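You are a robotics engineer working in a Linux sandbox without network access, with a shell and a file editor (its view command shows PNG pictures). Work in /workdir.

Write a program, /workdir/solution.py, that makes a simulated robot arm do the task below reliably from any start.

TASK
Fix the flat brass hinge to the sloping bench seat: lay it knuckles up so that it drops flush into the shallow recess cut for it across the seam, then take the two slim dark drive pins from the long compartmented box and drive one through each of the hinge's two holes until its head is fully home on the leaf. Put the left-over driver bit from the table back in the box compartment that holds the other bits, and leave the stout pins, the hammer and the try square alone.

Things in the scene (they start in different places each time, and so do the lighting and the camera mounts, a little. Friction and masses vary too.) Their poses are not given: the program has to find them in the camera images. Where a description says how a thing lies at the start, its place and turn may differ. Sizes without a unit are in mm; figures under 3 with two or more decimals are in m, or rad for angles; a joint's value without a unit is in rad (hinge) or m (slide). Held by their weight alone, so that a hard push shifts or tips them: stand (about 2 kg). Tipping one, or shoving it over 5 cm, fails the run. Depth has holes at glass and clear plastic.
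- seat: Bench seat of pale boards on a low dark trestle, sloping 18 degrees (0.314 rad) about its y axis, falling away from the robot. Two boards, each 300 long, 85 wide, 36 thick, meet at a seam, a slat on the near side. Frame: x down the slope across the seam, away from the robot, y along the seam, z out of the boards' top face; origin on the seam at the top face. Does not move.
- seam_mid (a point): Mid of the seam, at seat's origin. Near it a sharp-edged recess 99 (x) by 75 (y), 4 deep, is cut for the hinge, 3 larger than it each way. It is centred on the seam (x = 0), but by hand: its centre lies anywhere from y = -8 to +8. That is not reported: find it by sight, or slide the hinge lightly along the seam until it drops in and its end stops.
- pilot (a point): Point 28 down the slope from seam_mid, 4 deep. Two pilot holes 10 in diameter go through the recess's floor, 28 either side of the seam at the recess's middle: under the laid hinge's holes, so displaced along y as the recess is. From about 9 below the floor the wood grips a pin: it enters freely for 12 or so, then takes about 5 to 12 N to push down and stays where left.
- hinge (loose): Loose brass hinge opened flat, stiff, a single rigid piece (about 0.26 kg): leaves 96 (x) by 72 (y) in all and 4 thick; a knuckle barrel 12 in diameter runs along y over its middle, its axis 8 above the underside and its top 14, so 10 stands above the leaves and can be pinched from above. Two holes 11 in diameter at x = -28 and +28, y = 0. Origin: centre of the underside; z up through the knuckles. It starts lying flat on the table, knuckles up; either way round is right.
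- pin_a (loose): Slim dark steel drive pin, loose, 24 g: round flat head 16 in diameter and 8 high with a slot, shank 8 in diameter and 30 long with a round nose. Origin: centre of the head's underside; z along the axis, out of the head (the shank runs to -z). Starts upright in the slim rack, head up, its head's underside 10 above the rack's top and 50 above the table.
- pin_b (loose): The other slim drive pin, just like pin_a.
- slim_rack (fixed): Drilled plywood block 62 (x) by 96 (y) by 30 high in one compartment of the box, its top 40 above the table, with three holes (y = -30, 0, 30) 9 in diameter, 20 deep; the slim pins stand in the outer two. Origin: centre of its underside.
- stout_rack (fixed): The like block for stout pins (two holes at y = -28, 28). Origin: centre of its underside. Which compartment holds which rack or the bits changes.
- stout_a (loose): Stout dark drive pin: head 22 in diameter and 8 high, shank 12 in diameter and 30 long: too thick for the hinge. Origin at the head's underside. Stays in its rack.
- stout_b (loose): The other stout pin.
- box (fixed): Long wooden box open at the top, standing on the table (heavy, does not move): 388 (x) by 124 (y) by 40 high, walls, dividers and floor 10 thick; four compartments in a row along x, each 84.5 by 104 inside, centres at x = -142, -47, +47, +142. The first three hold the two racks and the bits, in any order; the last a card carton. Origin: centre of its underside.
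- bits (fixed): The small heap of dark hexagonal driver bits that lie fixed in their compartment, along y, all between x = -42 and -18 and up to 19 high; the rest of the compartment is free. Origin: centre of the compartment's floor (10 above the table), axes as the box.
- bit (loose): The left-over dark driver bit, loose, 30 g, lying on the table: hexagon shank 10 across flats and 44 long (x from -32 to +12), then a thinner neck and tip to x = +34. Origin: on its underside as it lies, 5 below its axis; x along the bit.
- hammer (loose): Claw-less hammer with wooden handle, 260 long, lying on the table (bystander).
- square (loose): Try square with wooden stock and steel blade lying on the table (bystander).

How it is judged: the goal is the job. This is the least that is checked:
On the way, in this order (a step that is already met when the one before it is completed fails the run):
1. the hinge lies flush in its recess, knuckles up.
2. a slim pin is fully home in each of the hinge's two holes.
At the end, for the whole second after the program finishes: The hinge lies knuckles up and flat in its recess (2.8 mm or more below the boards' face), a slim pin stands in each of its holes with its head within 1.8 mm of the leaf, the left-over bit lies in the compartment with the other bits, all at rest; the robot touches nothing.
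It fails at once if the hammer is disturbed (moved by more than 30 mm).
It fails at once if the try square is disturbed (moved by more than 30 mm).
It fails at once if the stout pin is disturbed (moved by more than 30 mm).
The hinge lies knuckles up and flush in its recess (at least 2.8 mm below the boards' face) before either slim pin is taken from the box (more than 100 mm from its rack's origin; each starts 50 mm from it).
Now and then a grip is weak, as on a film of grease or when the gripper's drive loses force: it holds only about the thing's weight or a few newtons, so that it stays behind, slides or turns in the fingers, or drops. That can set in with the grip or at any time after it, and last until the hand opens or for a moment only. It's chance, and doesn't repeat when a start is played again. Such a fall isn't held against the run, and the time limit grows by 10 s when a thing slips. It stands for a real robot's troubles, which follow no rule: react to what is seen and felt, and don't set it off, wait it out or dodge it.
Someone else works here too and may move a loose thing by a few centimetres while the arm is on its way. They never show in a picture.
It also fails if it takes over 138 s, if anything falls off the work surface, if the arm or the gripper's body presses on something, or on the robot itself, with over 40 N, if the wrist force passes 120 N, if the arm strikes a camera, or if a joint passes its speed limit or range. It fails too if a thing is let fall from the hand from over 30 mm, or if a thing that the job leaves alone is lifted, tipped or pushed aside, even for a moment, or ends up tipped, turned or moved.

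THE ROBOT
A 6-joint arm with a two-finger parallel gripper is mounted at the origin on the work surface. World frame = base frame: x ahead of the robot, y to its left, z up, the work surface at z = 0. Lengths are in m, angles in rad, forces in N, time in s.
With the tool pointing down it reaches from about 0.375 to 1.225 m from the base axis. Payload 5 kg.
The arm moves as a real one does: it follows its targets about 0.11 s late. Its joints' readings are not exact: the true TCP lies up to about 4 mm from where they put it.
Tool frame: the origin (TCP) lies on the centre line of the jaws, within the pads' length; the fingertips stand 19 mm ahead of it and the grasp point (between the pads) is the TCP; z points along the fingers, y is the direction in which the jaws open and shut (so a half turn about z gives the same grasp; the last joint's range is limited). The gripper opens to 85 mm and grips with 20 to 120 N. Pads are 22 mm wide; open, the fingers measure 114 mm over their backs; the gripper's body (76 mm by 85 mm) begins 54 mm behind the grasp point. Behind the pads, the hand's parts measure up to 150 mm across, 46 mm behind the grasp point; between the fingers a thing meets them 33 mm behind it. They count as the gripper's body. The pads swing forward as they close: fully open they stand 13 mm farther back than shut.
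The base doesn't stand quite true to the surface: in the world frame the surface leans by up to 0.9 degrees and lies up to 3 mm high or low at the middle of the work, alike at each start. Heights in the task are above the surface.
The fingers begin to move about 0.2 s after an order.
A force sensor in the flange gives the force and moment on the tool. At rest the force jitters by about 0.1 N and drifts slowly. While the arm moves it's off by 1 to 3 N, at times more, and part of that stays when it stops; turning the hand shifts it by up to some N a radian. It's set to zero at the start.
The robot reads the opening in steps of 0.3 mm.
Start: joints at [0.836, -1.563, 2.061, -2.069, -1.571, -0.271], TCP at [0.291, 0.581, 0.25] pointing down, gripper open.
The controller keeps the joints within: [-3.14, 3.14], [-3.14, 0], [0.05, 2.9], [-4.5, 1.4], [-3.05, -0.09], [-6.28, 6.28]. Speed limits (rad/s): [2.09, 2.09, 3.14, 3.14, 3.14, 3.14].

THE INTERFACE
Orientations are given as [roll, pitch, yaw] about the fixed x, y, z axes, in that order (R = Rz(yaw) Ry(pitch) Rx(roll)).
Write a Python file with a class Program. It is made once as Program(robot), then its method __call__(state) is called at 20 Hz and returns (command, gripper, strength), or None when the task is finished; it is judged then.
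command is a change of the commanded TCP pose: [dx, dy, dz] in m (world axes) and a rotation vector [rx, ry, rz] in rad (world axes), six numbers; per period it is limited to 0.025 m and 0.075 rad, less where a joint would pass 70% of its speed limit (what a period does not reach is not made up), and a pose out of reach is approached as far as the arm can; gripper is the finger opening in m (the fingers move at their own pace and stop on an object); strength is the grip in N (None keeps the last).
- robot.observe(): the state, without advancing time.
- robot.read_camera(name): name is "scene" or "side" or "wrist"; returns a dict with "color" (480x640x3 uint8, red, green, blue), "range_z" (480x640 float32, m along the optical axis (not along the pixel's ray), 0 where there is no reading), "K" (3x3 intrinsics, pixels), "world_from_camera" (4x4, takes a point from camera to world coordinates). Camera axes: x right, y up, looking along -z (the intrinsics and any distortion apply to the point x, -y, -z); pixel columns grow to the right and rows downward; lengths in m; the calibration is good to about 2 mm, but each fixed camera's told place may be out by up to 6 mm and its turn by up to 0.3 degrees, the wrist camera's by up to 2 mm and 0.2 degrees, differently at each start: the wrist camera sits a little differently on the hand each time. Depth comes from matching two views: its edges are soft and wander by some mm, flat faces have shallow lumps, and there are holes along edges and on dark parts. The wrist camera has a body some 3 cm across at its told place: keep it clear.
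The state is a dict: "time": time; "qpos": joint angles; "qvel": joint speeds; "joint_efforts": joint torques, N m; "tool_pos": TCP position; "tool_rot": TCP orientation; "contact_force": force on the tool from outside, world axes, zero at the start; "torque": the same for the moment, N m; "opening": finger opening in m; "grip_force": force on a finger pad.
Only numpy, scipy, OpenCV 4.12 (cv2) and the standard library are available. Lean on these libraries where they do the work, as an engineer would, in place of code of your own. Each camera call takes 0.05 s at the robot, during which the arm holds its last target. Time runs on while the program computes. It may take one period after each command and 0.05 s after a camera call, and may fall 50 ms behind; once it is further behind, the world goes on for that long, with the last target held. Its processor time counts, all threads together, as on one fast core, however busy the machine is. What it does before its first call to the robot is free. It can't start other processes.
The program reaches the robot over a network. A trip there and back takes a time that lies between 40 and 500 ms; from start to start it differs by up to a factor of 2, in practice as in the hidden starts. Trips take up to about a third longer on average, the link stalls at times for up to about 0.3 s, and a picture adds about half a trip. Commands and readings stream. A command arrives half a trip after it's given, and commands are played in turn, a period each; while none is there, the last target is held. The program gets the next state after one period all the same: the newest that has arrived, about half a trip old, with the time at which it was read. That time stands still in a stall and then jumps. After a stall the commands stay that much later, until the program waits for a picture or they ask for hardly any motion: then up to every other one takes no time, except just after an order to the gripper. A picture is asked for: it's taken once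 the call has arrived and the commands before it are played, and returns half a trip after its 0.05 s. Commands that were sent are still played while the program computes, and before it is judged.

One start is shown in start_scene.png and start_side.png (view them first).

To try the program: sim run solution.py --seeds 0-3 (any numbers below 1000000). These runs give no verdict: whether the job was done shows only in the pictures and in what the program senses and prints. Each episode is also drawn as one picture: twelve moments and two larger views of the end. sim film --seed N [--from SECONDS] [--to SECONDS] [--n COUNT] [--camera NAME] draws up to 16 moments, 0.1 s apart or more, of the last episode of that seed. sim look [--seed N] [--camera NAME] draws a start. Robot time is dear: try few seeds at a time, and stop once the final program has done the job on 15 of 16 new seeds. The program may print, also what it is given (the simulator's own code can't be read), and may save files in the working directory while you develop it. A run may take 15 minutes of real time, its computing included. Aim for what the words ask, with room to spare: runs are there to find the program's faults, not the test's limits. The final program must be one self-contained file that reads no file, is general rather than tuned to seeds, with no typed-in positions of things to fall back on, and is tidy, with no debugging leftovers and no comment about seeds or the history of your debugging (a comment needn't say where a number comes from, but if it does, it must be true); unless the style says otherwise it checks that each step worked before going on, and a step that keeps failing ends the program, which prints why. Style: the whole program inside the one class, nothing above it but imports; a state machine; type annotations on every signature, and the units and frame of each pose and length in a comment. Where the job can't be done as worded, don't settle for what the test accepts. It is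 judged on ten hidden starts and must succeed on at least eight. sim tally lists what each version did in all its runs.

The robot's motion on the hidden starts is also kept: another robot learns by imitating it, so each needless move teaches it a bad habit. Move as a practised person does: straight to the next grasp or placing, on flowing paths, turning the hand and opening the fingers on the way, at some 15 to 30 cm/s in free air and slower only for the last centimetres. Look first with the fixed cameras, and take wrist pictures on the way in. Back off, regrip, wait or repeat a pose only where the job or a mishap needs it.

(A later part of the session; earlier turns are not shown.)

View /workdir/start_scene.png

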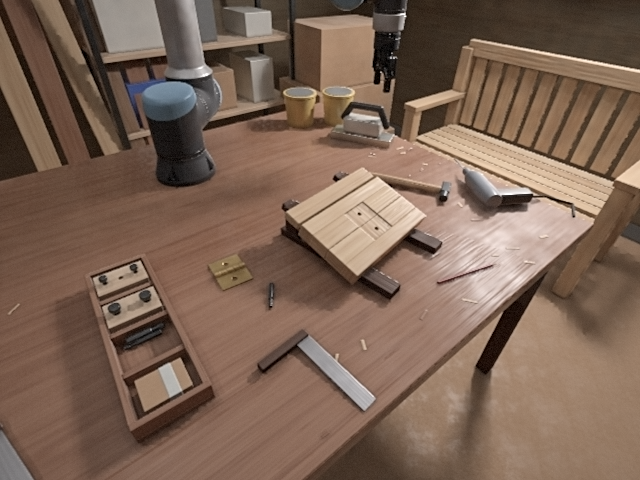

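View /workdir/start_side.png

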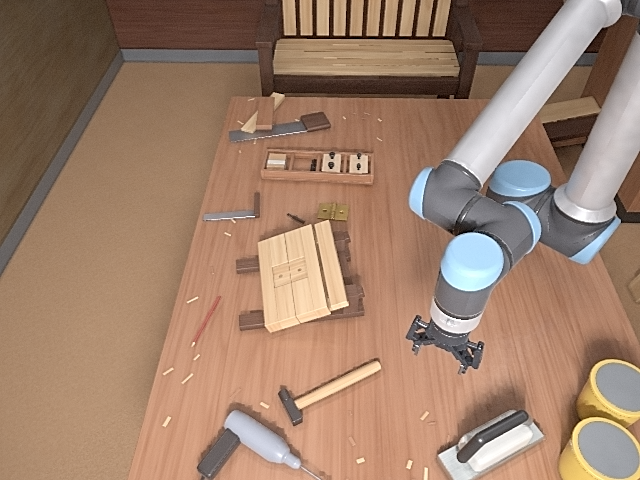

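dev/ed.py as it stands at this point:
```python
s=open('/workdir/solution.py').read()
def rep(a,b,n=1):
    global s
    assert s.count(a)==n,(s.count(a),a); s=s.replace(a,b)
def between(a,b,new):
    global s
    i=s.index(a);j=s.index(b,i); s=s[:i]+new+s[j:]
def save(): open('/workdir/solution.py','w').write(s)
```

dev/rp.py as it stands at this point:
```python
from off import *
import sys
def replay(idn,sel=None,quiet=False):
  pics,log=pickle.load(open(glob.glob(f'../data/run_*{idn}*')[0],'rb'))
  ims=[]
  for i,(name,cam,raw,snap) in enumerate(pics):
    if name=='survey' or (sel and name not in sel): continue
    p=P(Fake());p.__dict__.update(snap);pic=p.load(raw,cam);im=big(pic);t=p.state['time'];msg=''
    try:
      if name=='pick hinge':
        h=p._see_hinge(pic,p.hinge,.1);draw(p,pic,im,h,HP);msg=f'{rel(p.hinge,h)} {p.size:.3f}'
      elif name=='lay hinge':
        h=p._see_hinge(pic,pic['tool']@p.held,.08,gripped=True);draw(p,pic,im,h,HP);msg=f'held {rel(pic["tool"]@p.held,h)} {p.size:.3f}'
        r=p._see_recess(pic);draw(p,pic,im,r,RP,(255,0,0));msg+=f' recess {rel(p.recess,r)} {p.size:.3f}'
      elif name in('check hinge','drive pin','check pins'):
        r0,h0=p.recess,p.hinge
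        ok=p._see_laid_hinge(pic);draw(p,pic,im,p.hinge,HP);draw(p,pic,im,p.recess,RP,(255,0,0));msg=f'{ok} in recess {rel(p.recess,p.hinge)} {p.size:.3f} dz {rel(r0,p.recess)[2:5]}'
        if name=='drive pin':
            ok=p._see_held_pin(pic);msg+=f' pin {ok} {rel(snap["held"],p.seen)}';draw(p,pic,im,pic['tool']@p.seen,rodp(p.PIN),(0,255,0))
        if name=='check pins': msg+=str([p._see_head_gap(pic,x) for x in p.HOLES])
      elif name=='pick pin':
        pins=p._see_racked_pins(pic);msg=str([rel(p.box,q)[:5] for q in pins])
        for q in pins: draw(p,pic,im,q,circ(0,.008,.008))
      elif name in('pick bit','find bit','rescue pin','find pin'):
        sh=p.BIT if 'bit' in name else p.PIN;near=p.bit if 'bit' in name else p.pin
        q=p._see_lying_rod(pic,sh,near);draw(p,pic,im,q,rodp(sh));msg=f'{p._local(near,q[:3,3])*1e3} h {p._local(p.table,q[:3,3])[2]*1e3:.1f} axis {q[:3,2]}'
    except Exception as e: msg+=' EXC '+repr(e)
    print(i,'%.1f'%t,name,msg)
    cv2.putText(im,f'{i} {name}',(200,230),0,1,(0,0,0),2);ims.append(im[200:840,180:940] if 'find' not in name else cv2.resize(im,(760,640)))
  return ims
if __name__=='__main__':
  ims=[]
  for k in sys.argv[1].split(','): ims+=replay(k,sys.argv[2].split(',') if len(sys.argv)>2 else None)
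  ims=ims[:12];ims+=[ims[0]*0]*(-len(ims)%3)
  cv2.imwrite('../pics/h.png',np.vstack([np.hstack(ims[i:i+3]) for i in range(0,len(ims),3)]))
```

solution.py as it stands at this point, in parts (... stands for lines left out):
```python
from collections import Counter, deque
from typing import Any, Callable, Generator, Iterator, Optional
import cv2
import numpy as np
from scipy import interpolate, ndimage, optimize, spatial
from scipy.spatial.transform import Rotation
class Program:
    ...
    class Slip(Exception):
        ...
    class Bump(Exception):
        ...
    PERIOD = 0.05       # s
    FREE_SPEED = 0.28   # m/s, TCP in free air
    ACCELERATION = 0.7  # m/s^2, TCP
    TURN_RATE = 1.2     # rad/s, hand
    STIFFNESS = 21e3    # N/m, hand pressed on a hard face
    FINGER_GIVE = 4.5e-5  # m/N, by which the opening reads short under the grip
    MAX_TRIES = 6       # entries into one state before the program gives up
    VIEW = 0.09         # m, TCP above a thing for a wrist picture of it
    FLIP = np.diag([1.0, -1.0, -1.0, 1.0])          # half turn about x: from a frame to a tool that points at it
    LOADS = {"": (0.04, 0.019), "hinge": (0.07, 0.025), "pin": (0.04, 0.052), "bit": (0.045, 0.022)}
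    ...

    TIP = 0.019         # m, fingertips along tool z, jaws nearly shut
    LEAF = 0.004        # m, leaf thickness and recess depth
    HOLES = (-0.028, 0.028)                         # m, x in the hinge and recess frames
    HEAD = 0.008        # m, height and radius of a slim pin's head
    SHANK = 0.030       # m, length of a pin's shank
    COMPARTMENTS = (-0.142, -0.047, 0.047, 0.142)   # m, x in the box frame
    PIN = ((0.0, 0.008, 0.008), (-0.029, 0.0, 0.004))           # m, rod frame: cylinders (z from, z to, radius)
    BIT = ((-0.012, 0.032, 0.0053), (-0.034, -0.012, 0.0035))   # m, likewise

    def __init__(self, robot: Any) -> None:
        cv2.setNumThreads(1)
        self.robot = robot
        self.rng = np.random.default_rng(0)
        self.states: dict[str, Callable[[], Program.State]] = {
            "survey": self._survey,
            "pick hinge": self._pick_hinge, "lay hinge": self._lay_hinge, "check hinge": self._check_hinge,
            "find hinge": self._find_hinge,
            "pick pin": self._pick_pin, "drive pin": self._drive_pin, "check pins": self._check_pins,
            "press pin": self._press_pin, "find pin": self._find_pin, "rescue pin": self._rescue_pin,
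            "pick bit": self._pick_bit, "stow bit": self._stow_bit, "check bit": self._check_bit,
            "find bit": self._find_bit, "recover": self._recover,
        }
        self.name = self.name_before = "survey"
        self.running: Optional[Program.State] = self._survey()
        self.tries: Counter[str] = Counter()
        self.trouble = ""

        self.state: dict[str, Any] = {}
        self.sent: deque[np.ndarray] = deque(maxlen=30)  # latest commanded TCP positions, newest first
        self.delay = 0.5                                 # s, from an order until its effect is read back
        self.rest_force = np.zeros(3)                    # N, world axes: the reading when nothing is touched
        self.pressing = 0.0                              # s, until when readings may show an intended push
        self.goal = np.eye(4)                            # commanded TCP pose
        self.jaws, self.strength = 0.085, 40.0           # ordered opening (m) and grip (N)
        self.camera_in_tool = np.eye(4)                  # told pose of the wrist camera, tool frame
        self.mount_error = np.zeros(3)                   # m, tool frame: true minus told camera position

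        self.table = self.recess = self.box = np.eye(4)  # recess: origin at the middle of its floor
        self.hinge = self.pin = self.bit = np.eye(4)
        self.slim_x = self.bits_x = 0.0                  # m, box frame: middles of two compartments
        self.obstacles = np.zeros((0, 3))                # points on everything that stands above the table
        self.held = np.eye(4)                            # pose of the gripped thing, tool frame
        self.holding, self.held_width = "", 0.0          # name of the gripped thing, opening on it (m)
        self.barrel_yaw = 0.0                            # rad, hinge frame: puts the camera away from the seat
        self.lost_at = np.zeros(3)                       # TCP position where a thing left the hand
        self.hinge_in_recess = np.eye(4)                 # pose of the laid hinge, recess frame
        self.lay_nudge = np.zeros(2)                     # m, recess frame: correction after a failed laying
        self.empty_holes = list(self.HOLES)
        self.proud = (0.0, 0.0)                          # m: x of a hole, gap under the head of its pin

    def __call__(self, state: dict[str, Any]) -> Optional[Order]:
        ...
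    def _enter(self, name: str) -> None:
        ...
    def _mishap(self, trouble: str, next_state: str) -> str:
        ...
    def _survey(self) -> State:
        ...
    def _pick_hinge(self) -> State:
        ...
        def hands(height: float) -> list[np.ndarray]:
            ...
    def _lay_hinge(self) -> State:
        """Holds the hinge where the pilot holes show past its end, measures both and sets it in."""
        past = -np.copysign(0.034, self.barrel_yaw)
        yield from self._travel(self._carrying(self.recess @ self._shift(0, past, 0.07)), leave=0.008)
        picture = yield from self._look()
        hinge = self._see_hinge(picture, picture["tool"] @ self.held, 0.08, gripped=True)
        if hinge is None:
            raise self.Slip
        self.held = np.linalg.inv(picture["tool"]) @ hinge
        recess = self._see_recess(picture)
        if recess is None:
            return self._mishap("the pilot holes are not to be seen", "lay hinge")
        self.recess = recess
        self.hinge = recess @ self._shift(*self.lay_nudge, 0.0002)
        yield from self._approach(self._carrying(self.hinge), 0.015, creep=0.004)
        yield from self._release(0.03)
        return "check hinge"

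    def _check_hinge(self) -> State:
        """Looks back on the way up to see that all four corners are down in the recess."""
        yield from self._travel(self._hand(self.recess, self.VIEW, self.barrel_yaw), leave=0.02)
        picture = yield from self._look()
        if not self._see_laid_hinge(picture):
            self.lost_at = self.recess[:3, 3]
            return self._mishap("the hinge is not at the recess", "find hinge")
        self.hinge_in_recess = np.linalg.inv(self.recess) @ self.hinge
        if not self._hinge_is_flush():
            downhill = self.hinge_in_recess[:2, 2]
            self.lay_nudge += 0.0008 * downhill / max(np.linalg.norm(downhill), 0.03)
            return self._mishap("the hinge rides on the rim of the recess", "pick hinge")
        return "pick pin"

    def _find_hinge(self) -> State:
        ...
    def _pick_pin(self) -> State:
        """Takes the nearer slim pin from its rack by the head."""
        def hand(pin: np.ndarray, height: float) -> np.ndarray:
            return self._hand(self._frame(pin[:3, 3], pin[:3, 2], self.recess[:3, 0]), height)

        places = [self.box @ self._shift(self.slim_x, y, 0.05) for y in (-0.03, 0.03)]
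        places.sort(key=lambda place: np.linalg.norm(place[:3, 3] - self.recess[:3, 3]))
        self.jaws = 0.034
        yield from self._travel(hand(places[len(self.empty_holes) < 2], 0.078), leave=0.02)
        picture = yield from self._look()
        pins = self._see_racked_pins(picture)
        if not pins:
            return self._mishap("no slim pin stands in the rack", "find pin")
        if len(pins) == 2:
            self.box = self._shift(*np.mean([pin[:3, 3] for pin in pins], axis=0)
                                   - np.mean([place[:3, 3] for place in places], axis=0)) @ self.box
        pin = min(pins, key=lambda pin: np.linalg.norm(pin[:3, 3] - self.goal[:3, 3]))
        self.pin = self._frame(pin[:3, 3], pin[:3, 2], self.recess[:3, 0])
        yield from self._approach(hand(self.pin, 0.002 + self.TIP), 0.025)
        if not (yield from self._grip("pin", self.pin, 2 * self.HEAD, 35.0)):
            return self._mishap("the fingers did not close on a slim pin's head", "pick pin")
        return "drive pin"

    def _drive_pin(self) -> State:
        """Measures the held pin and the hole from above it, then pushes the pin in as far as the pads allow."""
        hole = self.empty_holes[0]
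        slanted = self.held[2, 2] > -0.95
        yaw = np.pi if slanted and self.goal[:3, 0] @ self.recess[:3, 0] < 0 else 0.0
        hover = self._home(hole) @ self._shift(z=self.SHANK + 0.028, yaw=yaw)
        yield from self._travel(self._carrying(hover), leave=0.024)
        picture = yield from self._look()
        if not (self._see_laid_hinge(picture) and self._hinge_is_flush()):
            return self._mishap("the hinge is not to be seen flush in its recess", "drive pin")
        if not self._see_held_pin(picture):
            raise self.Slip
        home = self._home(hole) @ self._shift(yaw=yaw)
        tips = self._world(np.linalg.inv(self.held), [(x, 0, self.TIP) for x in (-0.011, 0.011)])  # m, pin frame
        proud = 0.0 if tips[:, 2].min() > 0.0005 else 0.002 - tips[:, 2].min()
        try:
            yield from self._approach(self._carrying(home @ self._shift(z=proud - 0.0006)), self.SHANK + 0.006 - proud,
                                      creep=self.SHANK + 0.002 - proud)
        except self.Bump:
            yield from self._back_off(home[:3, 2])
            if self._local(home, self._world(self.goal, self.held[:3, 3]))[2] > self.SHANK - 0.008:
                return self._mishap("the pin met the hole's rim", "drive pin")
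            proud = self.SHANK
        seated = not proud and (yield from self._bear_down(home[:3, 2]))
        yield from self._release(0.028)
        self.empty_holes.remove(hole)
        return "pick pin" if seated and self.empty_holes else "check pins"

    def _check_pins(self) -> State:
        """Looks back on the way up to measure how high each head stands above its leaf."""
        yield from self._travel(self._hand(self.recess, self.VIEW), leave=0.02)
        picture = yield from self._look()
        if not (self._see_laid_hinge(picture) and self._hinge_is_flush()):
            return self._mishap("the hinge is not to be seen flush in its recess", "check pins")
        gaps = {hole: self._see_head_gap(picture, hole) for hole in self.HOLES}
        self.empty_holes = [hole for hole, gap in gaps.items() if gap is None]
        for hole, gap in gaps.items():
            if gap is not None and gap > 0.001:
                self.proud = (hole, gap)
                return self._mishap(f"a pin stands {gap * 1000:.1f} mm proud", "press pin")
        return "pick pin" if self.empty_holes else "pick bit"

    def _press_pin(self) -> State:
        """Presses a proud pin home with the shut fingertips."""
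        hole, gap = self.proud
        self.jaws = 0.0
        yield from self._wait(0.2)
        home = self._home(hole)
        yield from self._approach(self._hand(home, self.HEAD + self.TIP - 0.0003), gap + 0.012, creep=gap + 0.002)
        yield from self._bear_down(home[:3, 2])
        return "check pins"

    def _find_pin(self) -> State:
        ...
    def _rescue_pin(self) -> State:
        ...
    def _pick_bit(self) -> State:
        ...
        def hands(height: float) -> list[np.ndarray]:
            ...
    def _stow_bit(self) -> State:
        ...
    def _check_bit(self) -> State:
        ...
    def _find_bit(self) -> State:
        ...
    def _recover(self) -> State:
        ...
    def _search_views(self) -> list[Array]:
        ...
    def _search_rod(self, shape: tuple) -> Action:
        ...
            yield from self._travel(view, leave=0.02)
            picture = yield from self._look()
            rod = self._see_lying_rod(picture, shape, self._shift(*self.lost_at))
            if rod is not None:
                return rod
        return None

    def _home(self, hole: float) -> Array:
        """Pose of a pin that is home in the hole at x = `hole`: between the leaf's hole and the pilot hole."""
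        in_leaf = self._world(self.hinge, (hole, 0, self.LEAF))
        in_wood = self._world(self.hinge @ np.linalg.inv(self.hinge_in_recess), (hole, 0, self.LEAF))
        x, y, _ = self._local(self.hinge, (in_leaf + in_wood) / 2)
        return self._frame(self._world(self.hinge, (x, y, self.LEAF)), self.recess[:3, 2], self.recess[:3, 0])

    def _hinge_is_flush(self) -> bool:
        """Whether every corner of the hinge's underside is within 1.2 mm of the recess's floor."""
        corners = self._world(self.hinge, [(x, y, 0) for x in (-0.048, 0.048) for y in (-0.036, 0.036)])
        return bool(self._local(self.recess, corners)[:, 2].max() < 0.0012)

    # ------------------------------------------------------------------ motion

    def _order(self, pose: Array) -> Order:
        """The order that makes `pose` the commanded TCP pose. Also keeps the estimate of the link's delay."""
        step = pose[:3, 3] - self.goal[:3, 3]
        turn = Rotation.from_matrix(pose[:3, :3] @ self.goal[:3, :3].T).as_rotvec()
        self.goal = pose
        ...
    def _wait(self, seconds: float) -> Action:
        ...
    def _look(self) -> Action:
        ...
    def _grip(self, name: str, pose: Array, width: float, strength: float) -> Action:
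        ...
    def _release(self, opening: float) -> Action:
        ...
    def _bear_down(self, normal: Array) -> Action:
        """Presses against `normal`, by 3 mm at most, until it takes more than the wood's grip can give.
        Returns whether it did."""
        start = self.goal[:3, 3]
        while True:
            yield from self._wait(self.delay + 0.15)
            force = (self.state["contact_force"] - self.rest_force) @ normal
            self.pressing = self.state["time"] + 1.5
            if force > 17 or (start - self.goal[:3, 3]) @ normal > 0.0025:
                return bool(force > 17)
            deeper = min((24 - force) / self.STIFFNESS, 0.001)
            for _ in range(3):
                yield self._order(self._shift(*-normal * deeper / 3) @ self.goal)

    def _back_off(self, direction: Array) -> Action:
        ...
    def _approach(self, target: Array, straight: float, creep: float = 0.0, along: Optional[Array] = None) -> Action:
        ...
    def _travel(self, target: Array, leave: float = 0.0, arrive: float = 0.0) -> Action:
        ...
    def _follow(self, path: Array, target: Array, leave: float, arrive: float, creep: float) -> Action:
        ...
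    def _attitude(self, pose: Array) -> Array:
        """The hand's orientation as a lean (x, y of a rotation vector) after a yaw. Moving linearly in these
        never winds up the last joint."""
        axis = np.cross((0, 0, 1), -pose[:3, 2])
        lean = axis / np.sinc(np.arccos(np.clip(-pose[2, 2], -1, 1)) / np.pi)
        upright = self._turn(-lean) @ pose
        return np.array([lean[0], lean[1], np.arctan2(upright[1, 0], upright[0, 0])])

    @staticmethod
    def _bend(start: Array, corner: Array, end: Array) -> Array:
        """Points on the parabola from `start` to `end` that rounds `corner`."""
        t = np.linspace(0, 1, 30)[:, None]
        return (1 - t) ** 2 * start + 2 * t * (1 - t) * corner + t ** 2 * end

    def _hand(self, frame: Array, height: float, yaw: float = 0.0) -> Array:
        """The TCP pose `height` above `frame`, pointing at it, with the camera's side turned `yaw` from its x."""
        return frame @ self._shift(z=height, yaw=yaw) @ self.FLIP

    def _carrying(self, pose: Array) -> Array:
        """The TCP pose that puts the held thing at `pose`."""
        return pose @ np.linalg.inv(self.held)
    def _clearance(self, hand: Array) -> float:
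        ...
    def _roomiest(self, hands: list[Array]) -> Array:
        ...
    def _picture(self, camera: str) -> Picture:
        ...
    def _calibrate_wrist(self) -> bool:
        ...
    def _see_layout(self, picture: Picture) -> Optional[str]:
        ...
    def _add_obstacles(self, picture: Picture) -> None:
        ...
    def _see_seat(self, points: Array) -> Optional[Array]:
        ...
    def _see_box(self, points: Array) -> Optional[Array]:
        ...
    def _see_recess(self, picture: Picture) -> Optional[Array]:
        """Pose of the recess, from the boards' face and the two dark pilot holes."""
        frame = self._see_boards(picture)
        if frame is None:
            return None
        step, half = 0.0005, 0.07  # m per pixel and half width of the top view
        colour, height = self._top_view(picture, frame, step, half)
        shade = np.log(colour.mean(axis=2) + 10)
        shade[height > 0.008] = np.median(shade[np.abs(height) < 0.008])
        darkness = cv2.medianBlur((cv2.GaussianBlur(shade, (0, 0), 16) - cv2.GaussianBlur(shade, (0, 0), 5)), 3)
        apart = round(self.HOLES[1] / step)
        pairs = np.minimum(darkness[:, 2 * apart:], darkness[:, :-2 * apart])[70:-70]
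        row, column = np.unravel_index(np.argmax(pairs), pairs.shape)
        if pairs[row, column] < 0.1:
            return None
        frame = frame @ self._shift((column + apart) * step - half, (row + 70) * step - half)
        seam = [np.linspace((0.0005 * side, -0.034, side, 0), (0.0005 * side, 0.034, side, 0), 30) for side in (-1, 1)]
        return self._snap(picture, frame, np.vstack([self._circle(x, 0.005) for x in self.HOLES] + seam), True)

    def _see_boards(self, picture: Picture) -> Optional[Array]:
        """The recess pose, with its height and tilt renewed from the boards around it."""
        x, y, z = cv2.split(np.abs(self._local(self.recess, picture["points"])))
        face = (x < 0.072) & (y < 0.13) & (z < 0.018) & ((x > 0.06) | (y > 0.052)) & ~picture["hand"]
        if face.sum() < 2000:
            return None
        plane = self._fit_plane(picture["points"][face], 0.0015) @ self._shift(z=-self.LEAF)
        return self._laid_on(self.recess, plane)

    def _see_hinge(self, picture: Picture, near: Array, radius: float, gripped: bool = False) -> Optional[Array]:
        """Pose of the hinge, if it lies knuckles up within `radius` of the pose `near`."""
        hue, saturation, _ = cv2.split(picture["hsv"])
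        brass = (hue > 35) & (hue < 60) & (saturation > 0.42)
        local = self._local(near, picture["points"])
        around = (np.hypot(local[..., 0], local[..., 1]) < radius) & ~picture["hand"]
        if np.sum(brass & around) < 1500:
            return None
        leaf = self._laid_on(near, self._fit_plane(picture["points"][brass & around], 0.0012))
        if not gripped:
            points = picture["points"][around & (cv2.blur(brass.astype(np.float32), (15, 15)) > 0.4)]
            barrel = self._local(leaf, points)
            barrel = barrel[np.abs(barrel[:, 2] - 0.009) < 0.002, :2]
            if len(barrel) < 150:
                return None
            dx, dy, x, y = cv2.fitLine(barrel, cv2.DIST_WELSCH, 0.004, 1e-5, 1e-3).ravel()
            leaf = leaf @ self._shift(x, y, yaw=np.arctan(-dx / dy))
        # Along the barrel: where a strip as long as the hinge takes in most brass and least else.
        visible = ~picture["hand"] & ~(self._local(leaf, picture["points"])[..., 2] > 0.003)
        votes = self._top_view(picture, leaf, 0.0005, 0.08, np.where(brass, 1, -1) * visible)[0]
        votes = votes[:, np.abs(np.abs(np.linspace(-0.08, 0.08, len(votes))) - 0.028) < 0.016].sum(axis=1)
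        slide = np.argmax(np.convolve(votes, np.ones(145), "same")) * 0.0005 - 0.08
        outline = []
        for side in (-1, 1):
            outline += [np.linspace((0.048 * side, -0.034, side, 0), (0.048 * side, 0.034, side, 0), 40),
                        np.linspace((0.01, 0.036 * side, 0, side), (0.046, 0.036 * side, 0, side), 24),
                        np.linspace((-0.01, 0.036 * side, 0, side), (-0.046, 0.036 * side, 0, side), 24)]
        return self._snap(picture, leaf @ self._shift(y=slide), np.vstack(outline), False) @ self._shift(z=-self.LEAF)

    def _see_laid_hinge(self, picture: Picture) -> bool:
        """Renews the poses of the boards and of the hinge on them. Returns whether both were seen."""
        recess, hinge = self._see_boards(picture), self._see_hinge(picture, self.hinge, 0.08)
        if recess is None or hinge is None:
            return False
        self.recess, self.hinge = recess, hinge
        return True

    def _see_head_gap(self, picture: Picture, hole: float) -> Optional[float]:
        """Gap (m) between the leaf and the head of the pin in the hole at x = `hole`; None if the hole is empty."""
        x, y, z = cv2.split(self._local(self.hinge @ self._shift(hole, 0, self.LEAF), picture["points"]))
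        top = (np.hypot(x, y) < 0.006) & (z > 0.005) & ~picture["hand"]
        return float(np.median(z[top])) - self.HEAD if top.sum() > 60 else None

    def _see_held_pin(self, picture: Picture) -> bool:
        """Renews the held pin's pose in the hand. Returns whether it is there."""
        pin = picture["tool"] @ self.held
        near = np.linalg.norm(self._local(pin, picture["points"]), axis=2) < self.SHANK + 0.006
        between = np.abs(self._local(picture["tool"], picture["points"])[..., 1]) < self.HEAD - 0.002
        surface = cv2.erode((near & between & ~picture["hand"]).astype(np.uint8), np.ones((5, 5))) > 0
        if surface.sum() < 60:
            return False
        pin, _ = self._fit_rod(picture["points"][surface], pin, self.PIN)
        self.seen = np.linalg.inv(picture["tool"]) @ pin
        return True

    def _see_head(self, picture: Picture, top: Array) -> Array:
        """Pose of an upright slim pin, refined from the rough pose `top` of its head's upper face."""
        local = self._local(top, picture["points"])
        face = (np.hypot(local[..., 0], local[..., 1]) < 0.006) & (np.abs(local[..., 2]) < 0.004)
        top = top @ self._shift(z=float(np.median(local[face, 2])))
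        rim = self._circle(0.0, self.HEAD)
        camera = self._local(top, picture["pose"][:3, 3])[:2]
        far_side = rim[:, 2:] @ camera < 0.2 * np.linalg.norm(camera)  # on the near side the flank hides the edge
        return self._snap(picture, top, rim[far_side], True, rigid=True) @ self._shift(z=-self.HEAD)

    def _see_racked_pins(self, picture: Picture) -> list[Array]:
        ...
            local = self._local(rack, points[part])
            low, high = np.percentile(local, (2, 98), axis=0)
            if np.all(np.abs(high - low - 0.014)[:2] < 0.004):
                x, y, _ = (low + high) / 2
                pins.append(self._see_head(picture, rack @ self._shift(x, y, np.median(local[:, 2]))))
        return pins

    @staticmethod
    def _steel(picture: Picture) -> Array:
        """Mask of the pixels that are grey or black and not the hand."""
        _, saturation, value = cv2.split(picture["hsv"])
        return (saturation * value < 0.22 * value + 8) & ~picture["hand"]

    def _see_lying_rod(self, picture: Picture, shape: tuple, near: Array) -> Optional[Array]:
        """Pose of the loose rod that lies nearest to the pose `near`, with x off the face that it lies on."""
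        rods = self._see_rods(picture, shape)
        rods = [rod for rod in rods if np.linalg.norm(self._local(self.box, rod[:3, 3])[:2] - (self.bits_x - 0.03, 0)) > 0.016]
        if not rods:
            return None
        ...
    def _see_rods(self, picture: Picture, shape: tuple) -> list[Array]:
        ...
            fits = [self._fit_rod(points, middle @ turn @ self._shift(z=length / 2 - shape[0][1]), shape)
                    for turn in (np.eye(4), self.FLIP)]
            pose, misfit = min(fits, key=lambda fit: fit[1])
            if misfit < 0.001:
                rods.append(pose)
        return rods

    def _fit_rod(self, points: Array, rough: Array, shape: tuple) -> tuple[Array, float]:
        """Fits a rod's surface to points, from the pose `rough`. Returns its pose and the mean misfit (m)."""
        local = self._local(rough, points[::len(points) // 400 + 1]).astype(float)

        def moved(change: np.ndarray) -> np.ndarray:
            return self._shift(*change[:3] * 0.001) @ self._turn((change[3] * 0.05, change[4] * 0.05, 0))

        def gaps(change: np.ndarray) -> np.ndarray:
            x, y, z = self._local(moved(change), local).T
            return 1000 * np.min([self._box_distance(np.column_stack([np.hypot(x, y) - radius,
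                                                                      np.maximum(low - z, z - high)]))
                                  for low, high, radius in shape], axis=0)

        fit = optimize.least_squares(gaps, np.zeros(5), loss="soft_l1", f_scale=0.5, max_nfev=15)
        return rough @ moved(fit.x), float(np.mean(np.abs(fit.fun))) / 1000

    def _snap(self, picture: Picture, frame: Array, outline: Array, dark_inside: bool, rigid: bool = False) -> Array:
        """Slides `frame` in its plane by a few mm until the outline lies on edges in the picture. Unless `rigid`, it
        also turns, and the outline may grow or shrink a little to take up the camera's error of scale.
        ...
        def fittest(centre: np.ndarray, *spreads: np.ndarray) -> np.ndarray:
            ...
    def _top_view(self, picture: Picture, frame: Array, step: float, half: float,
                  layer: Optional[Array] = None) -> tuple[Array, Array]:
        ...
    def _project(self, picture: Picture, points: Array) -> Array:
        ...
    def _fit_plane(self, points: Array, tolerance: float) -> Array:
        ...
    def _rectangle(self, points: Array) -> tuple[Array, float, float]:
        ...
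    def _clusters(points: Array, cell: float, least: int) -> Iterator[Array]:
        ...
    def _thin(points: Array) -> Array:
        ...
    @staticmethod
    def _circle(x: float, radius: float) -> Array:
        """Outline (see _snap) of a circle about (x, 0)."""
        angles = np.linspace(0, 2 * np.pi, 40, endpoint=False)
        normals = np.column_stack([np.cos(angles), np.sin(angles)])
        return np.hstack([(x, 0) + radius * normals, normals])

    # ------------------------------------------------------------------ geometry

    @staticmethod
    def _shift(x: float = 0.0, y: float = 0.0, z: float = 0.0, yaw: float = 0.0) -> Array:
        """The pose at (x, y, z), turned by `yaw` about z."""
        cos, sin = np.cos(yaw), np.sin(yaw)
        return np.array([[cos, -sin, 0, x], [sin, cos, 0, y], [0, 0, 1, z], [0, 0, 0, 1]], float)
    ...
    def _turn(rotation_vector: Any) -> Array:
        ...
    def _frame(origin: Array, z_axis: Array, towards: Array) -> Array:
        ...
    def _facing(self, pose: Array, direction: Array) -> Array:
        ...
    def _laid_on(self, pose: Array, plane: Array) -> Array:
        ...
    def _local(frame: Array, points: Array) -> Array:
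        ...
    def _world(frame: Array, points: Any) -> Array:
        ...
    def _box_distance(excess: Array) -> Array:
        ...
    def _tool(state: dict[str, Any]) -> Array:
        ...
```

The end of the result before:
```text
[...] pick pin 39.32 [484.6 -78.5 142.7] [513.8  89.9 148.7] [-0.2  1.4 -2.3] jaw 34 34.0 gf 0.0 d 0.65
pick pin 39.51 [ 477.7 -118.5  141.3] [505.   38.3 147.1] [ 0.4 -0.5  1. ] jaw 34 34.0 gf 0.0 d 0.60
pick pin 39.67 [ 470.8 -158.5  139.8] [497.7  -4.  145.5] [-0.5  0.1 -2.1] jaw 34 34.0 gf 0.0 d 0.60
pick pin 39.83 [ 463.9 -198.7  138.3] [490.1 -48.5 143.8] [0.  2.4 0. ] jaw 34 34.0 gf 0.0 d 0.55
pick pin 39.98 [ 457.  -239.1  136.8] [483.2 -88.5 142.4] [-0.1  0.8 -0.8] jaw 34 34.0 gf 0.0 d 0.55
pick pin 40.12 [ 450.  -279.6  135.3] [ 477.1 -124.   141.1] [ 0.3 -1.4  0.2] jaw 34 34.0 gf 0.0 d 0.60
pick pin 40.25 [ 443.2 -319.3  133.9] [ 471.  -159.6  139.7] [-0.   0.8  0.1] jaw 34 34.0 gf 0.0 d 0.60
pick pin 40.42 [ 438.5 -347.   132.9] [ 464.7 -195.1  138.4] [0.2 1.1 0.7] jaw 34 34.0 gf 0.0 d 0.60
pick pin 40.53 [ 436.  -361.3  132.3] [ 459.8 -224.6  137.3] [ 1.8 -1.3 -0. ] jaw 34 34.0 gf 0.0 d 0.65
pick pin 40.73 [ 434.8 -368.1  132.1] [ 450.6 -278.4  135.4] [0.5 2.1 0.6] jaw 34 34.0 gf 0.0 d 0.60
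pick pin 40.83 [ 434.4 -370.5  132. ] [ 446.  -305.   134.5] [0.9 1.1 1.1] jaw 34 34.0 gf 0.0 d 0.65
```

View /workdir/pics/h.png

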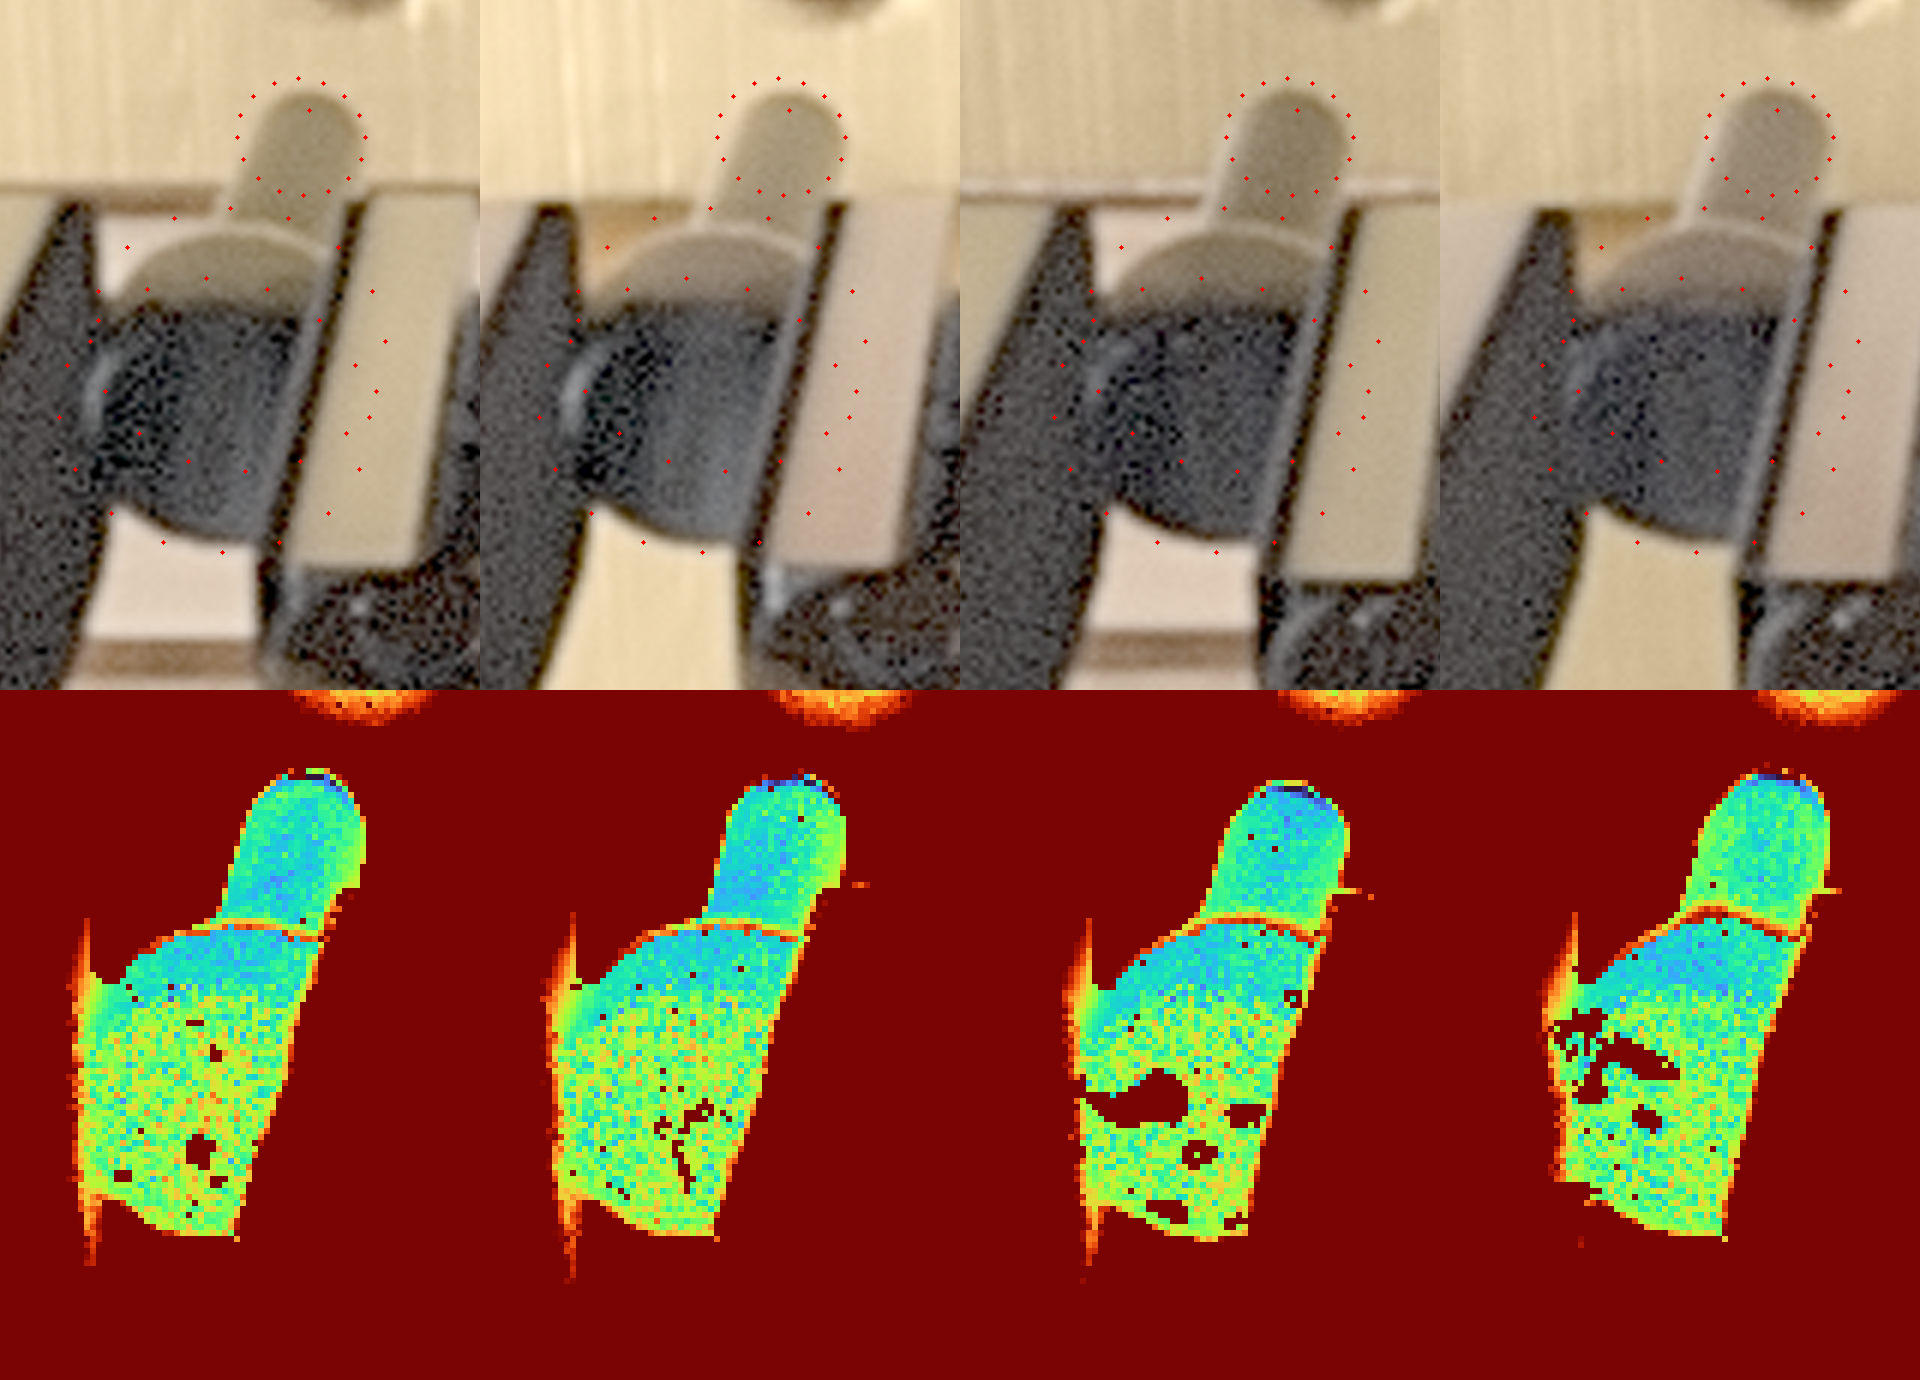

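```bash
cd /workdir/dev; python3 - <<'E'
from ed import *
rep('''    PIN = ((0.0, 0.008, 0.008), (-0.029, 0.0, 0.004))           # m, rod frame: cylinders (z from, z to, radius)
    BIT = ((-0.012, 0.032, 0.0053), (-0.034, -0.012, 0.0035))   # m, likewise''',
'''    # m, rod frame: the cylinders (z from, z to, radius) that the wrist camera sees of a slim pin and of the bit
    PIN = ((0.0, 0.008, 0.0074), (-0.029, 0.0, 0.0035))
    BIT = ((-0.012, 0.032, 0.0053), (-0.034, -0.012, 0.0035))''')
rep("rim = self._circle(0.0, self.HEAD)","rim = self._circle(0.0, self.PIN[0][2])")
between("    def _see_hinge(","    def _see_head_gap",'''    def _see_hinge(self, picture: Picture, near: Array, radius: float, any_yaw: bool = True) -> Optional[Array]:
        """Pose of the hinge, if it is knuckles up within `radius` of the pose `near`. Unless `any_yaw`, it is
        taken to be turned much as `near` is, and its barrel need not show."""
        hue, saturation, _ = cv2.split(picture["hsv"])
        brass = (hue > 35) & (hue < 60) & (saturation > 0.42)
        local = self._local(near, picture["points"])
        around = (np.hypot(local[..., 0], local[..., 1]) < radius) & ~picture["hand"]
        if np.sum(brass & around) < 1500:
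            return None
        leaf = self._laid_on(near, self._fit_plane(picture["points"][brass & around], 0.0012))
        if any_yaw:
            barrel = self._local(leaf, picture["points"][around & (cv2.blur(brass * np.float32(1), (15, 15)) > 0.4)])
            barrel = barrel[np.abs(barrel[:, 2] - 0.009) < 0.002, :2]
            if len(barrel) < 150:
                return None
            dx, dy, x, y = cv2.fitLine(barrel, cv2.DIST_WELSCH, 0.004, 1e-5, 1e-3).ravel()
            leaf = leaf @ self._shift(x, y, yaw=np.arctan2(-dx * np.sign(dy), abs(dy)))

        # Roughly: where a rectangle of the hinge's size takes in most brass and least else.
        step, half = 0.0005, 0.1  # m per pixel and half width of the top view
        visible = ~picture["hand"] & ~(self._local(leaf, picture["points"])[..., 2] > 0.003)
        votes = self._top_view(picture, leaf, step, half, np.where(brass, 1, -1) * visible)[0]
        _, _, _, (column, row) = cv2.minMaxLoc(cv2.blur(votes, (193, 145), borderType=cv2.BORDER_CONSTANT))
        leaf = leaf @ self._shift(column * step - half, row * step - half)

        # Exactly: the leaves' upper edges, and the lower edges of the flanks that face the camera.
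        edges = []
        for side in (-1, 1):
            edges += [np.linspace((0.048 * side, -0.034, side, 0), (0.048 * side, 0.034, side, 0), 40),
                      np.linspace((0.01, 0.036 * side, 0, side), (0.046, 0.036 * side, 0, side), 24),
                      np.linspace((-0.01, 0.036 * side, 0, side), (-0.046, 0.036 * side, 0, side), 24)]
        upper = np.vstack(edges)
        camera = self._local(leaf, picture["pose"][:3, 3])
        lower = upper[np.sum((camera[:2] - upper[:, :2]) * upper[:, 2:], axis=1) > 0]
        lower[:, :2] += (camera[:2] - lower[:, :2]) * self.LEAF / (camera[2] + self.LEAF)
        sunk = np.linalg.norm(self._local(self.recess, leaf[:3, 3]) - (0, 0, self.LEAF)) < 0.01
        return self._snap(picture, leaf, upper if sunk else np.vstack([upper, lower]), False) @ self._shift(z=-self.LEAF)

    def _see_laid_hinge(self, picture: Picture, any_yaw: bool) -> bool:
        """Renews the poses of the hinge and of the recess, which a push may have shifted. Returns whether both
        were seen."""
        recess, hinge = self._see_boards(picture), self._see_hinge(picture, self.hinge, 0.08, any_yaw)
        if recess is None or hinge is None:
            return False
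        self.hinge = hinge
        if self._hinge_is_flush(recess):
            offset = self._local(recess, hinge[:3, 3])[:2]
            recess = recess @ self._shift(*offset - np.clip(offset, -0.002, 0.002))
        seam = np.vstack([self._seam(0.04, 0.075), self._seam(-0.075, -0.04)])
        face = recess @ self._shift(z=self.LEAF)
        self.recess = recess @ self._shift(x=self._local(face, self._snap(picture, face, seam, True, rigid=True)[:3, 3])[0])
        return True

''')
between("        seam = [np.linspace((0.0005","    def _see_boards",'''        outline = [self._circle(x, 0.005) for x in self.HOLES] + [self._seam(-0.034, 0.034)]
        return self._snap(picture, frame, np.vstack(outline), True)

''')
rep('''    # ------------------------------------------------------------------ geometry''','''    @staticmethod
    def _seam(start: float, end: float) -> Array:
        """Outline (see _snap) of the dark gap between the boards, from y = `start` to `end`."""
        return np.vstack([np.linspace((0.0005 * side, start, side, 0), (0.0005 * side, end, side, 0), 30)
                          for side in (-1, 1)])

    # ------------------------------------------------------------------ geometry''')
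rep("0.08, gripped=True)","0.08, any_yaw=False)")
between("        if not self._see_laid_hinge(picture):","            self.lay_nudge +=",'''        if not self._see_laid_hinge(picture, any_yaw=True):
            self.lost_at = self.recess[:3, 3]
            return self._mishap("the hinge is not at the recess", "find hinge")
        if not self._hinge_is_flush(self.recess):
            downhill = self.hinge[:3, 2] @ self.recess[:3, :2]
''')
rep("self._see_laid_hinge(picture) and self._hinge_is_flush()","self._see_laid_hinge(picture, any_yaw=False) and self._hinge_is_flush(self.recess)",2)
rep("        self.hinge_in_recess = np.eye(4)                 # pose of the laid hinge, recess frame\n","")
between("    def _home(","    # ------------------------------------------------------------------ motion",'''    def _home(self, hole: float) -> Array:
        """Pose of a pin that is home in the hole at x = `hole`: in the pilot hole, a little towards the leaf's."""
        x, y, z = self._local(self.recess, self._world(self.hinge, (hole, 0, self.LEAF)))
        return self.recess @ self._shift(hole + (x - hole) / 3, y / 3, z)

    def _hinge_is_flush(self, recess: Array) -> bool:
        """Whether every corner of the hinge's underside is within 1.2 mm of the floor of `recess`."""
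        corners = self._world(self.hinge, [(x, y, 0) for x in (-0.048, 0.048) for y in (-0.036, 0.036)])
        return bool(self._local(recess, corners)[:, 2].max() < 0.0012)

''')
rep('''        pin, _ = self._fit_rod(picture["points"][surface], pin, self.PIN)
        self.seen = np.linalg.inv(picture["tool"]) @ pin
''','''        seen, _ = self._fit_rod(picture["points"][surface], pin, self.PIN, free=(0, 2, 4))
        self.seen = np.linalg.inv(picture["tool"]) @ seen
        ends = [(0, 0, self.HEAD), (0, 0, -self.SHANK)]
        if np.linalg.norm(self._world(seen, ends) - self._world(pin, ends), axis=1).max() > 0.001:
            self.held = np.linalg.inv(picture["tool"]) @ seen
''')
between("    def _fit_rod(","        def gaps",'''    def _fit_rod(self, points: Array, rough: Array, shape: tuple, free: tuple = (0, 1, 2, 3, 4)) -> tuple[Array, float]:
        """Fits a rod's surface to points by moving the pose `rough` in the `free` ones of its five ways (along
        x, y, z, about x, y). Returns the pose and the mean misfit (m)."""
        local = self._local(rough, points[::len(points) // 400 + 1]).astype(float)

        def moved(change: np.ndarray) -> np.ndarray:
            x, y, z, roll, pitch = change @ np.diag([0.001, 0.001, 0.001, 0.05, 0.05])[list(free)]
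            return self._shift(x, y, z) @ self._turn((roll, pitch, 0))

''')
rep("np.zeros(5), loss","np.zeros(len(free)), loss")
rep('2 * self.HEAD, 35.0','2 * self.HEAD, 25.0')
rep("proud - 0.0006","proud - 0.0012")
rep("self.HEAD + self.TIP - 0.0003","self.HEAD + self.TIP - 0.0006")
rep("force > 17","force > 14",2)
rep("(24 - force)","(26 - force)")
save()
E
sed -i 's/gripped=True/any_yaw=False/; s/p._see_laid_hinge(pic)/p._see_laid_hinge(pic,name=="check hinge")/; s/dz {rel(r0,p.recess)\[2:5\]}/dz {rel(r0,p.recess)[:5]}/' rp.py; python3 rp.py 8936,8935 "lay hinge,drive pin,check hinge,pick hinge"
```

```text
2 5.5 pick hinge [ 1.25  9.25 -0.17  0.5   0.39 -0.04] 1.002
3 10.7 lay hinge held [ 0.41 -0.   -0.43 -0.32  0.01 -0.  ] 1.002 recess [-2.67 13.4   1.36  0.37  0.41 -0.11] 0.998
4 14.1 check hinge True in recess [ 1.77  2.01  1.87  3.16 -0.05 -0.24] 1.000 dz [ 0.   -0.   -0.07 -0.04 -0.04]
5 15.4 pick hinge [0.04 0.12 0.09 0.11 0.12 0.13] 1.000
6 19.2 lay hinge held [ 0.09 -0.21 -0.34 -0.16 -0.06  0.  ] 0.994 recess [-0.21 -0.09 -0.05  0.    0.03 -0.09] 1.000
7 22.7 check hinge True in recess [ 1.81  0.57 -0.12  0.02 -0.02  0.05] 1.000 dz [ 0.18 -0.    0.07  0.02 -0.02]
9 32.0 drive pin True in recess [ 1.71 -0.04 -0.11 -0.   -0.09  0.03] 1.000 dz [ 0.72 -0.   -0.22 -0.27 -0.02] pin True [-0.61  0.   -0.17 -0.   -0.07 -0.  ]
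11 46.2 drive pin True in recess [ 1.5   0.19 -0.06 -0.04  0.01  0.01] 1.000 dz [ 0.67  0.    0.47 -0.   -0.07] pin True [-0.49  0.   -0.35  0.   -0.52 -0.  ]
12 50.7 drive pin True in recess [  0.21   2.    -0.12   0.05  -0.12 -20.75] 1.000 dz [-14.14   7.73  -4.76   0.04   0.03] pin True [-2.43  0.    2.74  0.   16.99  0.  ]
13 53.1 drive pin True in recess [  1.3    2.    -0.08   0.11  -0.05 -21.41] 1.000 dz [-14.17   8.58  -4.79   0.03   0.01] pin True [-2.58  0.    2.8   0.   17.17 -0.  ]
14 55.5 drive pin True in recess [  1.     2.    -0.12   0.1   -0.14 -21.29] 1.000 dz [-14.12   7.05  -4.75   0.03   0.05] pin True [-2.52  0.    2.87 -0.   18.42 -0.  ]
15 57.9 drive pin True in recess [  0.5    2.    -0.08   0.02  -0.08 -20.75] 1.000 dz [-14.13   7.37  -4.77   0.05   0.02] pin True [-2.44  0.    2.74  0.   17.98  0.  ]
2 5.4 pick hinge [-0.97 -3.9  -1.58  0.23  0.26 -0.52] 1.000
3 10.5 lay hinge held [ 0.09 -0.41 -0.19 -0.04  0.05  0.2 ] 0.998 recess [-6.11  2.9  -2.59 -0.17  0.5   0.53] 0.998
4 13.9 check hinge True in recess [1.77 1.73 1.81 3.21 0.02 0.07] 1.000 dz [ 0.    0.    0.01 -0.01  0.03]
5 15.1 pick hinge [-0.02  0.21  0.09 -0.04 -0.    0.09] 1.002
6 18.8 lay hinge held [ 0.78  0.42 -0.23  0.    0.    0.11] 1.010 recess [-0.09 -0.09 -0.07  0.01  0.02  0.09] 1.000
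7 22.1 check hinge True in recess [ 1.92 -0.07 -0.12  0.01 -0.    0.04] 1.000 dz [-0.    0.    0.06 -0.03 -0.03]
9 32.0 drive pin True in recess [ 1.5   0.3  -0.13  0.    0.04 -0.13] 1.000 dz [ 0.53  0.   -0.19  0.06  0.15] pin True [-0.59  0.   -0.03 -0.   -0.08 -0.  ]
11 47.0 drive pin True in recess [ 1.55  0.56 -0.08  0.04  0.1   0.01] 1.000 dz [ 0.29  0.    0.46 -0.01 -0.04] pin True [-0.67 -0.   -0.22  0.   -0.32  0.  ]
12 51.4 drive pin True in recess [ -5.     0.86  -0.07  -0.11   0.13 -27.58] 1.000 dz [ 2.26  0.   -1.72  0.11 -0.04] pin True [-0.59  0.    2.67 -0.    6.5  -0.  ]
13 53.8 drive pin True in recess [ -0.79  -0.05  -0.07  -0.1    0.11 -27.92] 1.000 dz [-1.69  0.   -1.71  0.12 -0.02] pin True [-0.7   0.    2.7  -0.    6.21 -0.  ]
14 56.2 drive pin True in recess [ -4.5    0.76  -0.1   -0.07   0.09 -27.09] 1.000 dz [ 2.2   0.   -1.69  0.12 -0.  ] pin True [-0.76 -0.    2.69 -0.    6.09  0.  ]
15 58.6 drive pin True in recess [ -4.5   -0.13  -0.04  -0.16   0.17 -27.29] 1.000 dz [ 2.18  0.   -1.7   0.12 -0.01] pin True [-0.67 -0.    2.72 -0.    5.71 -0.  ]
```

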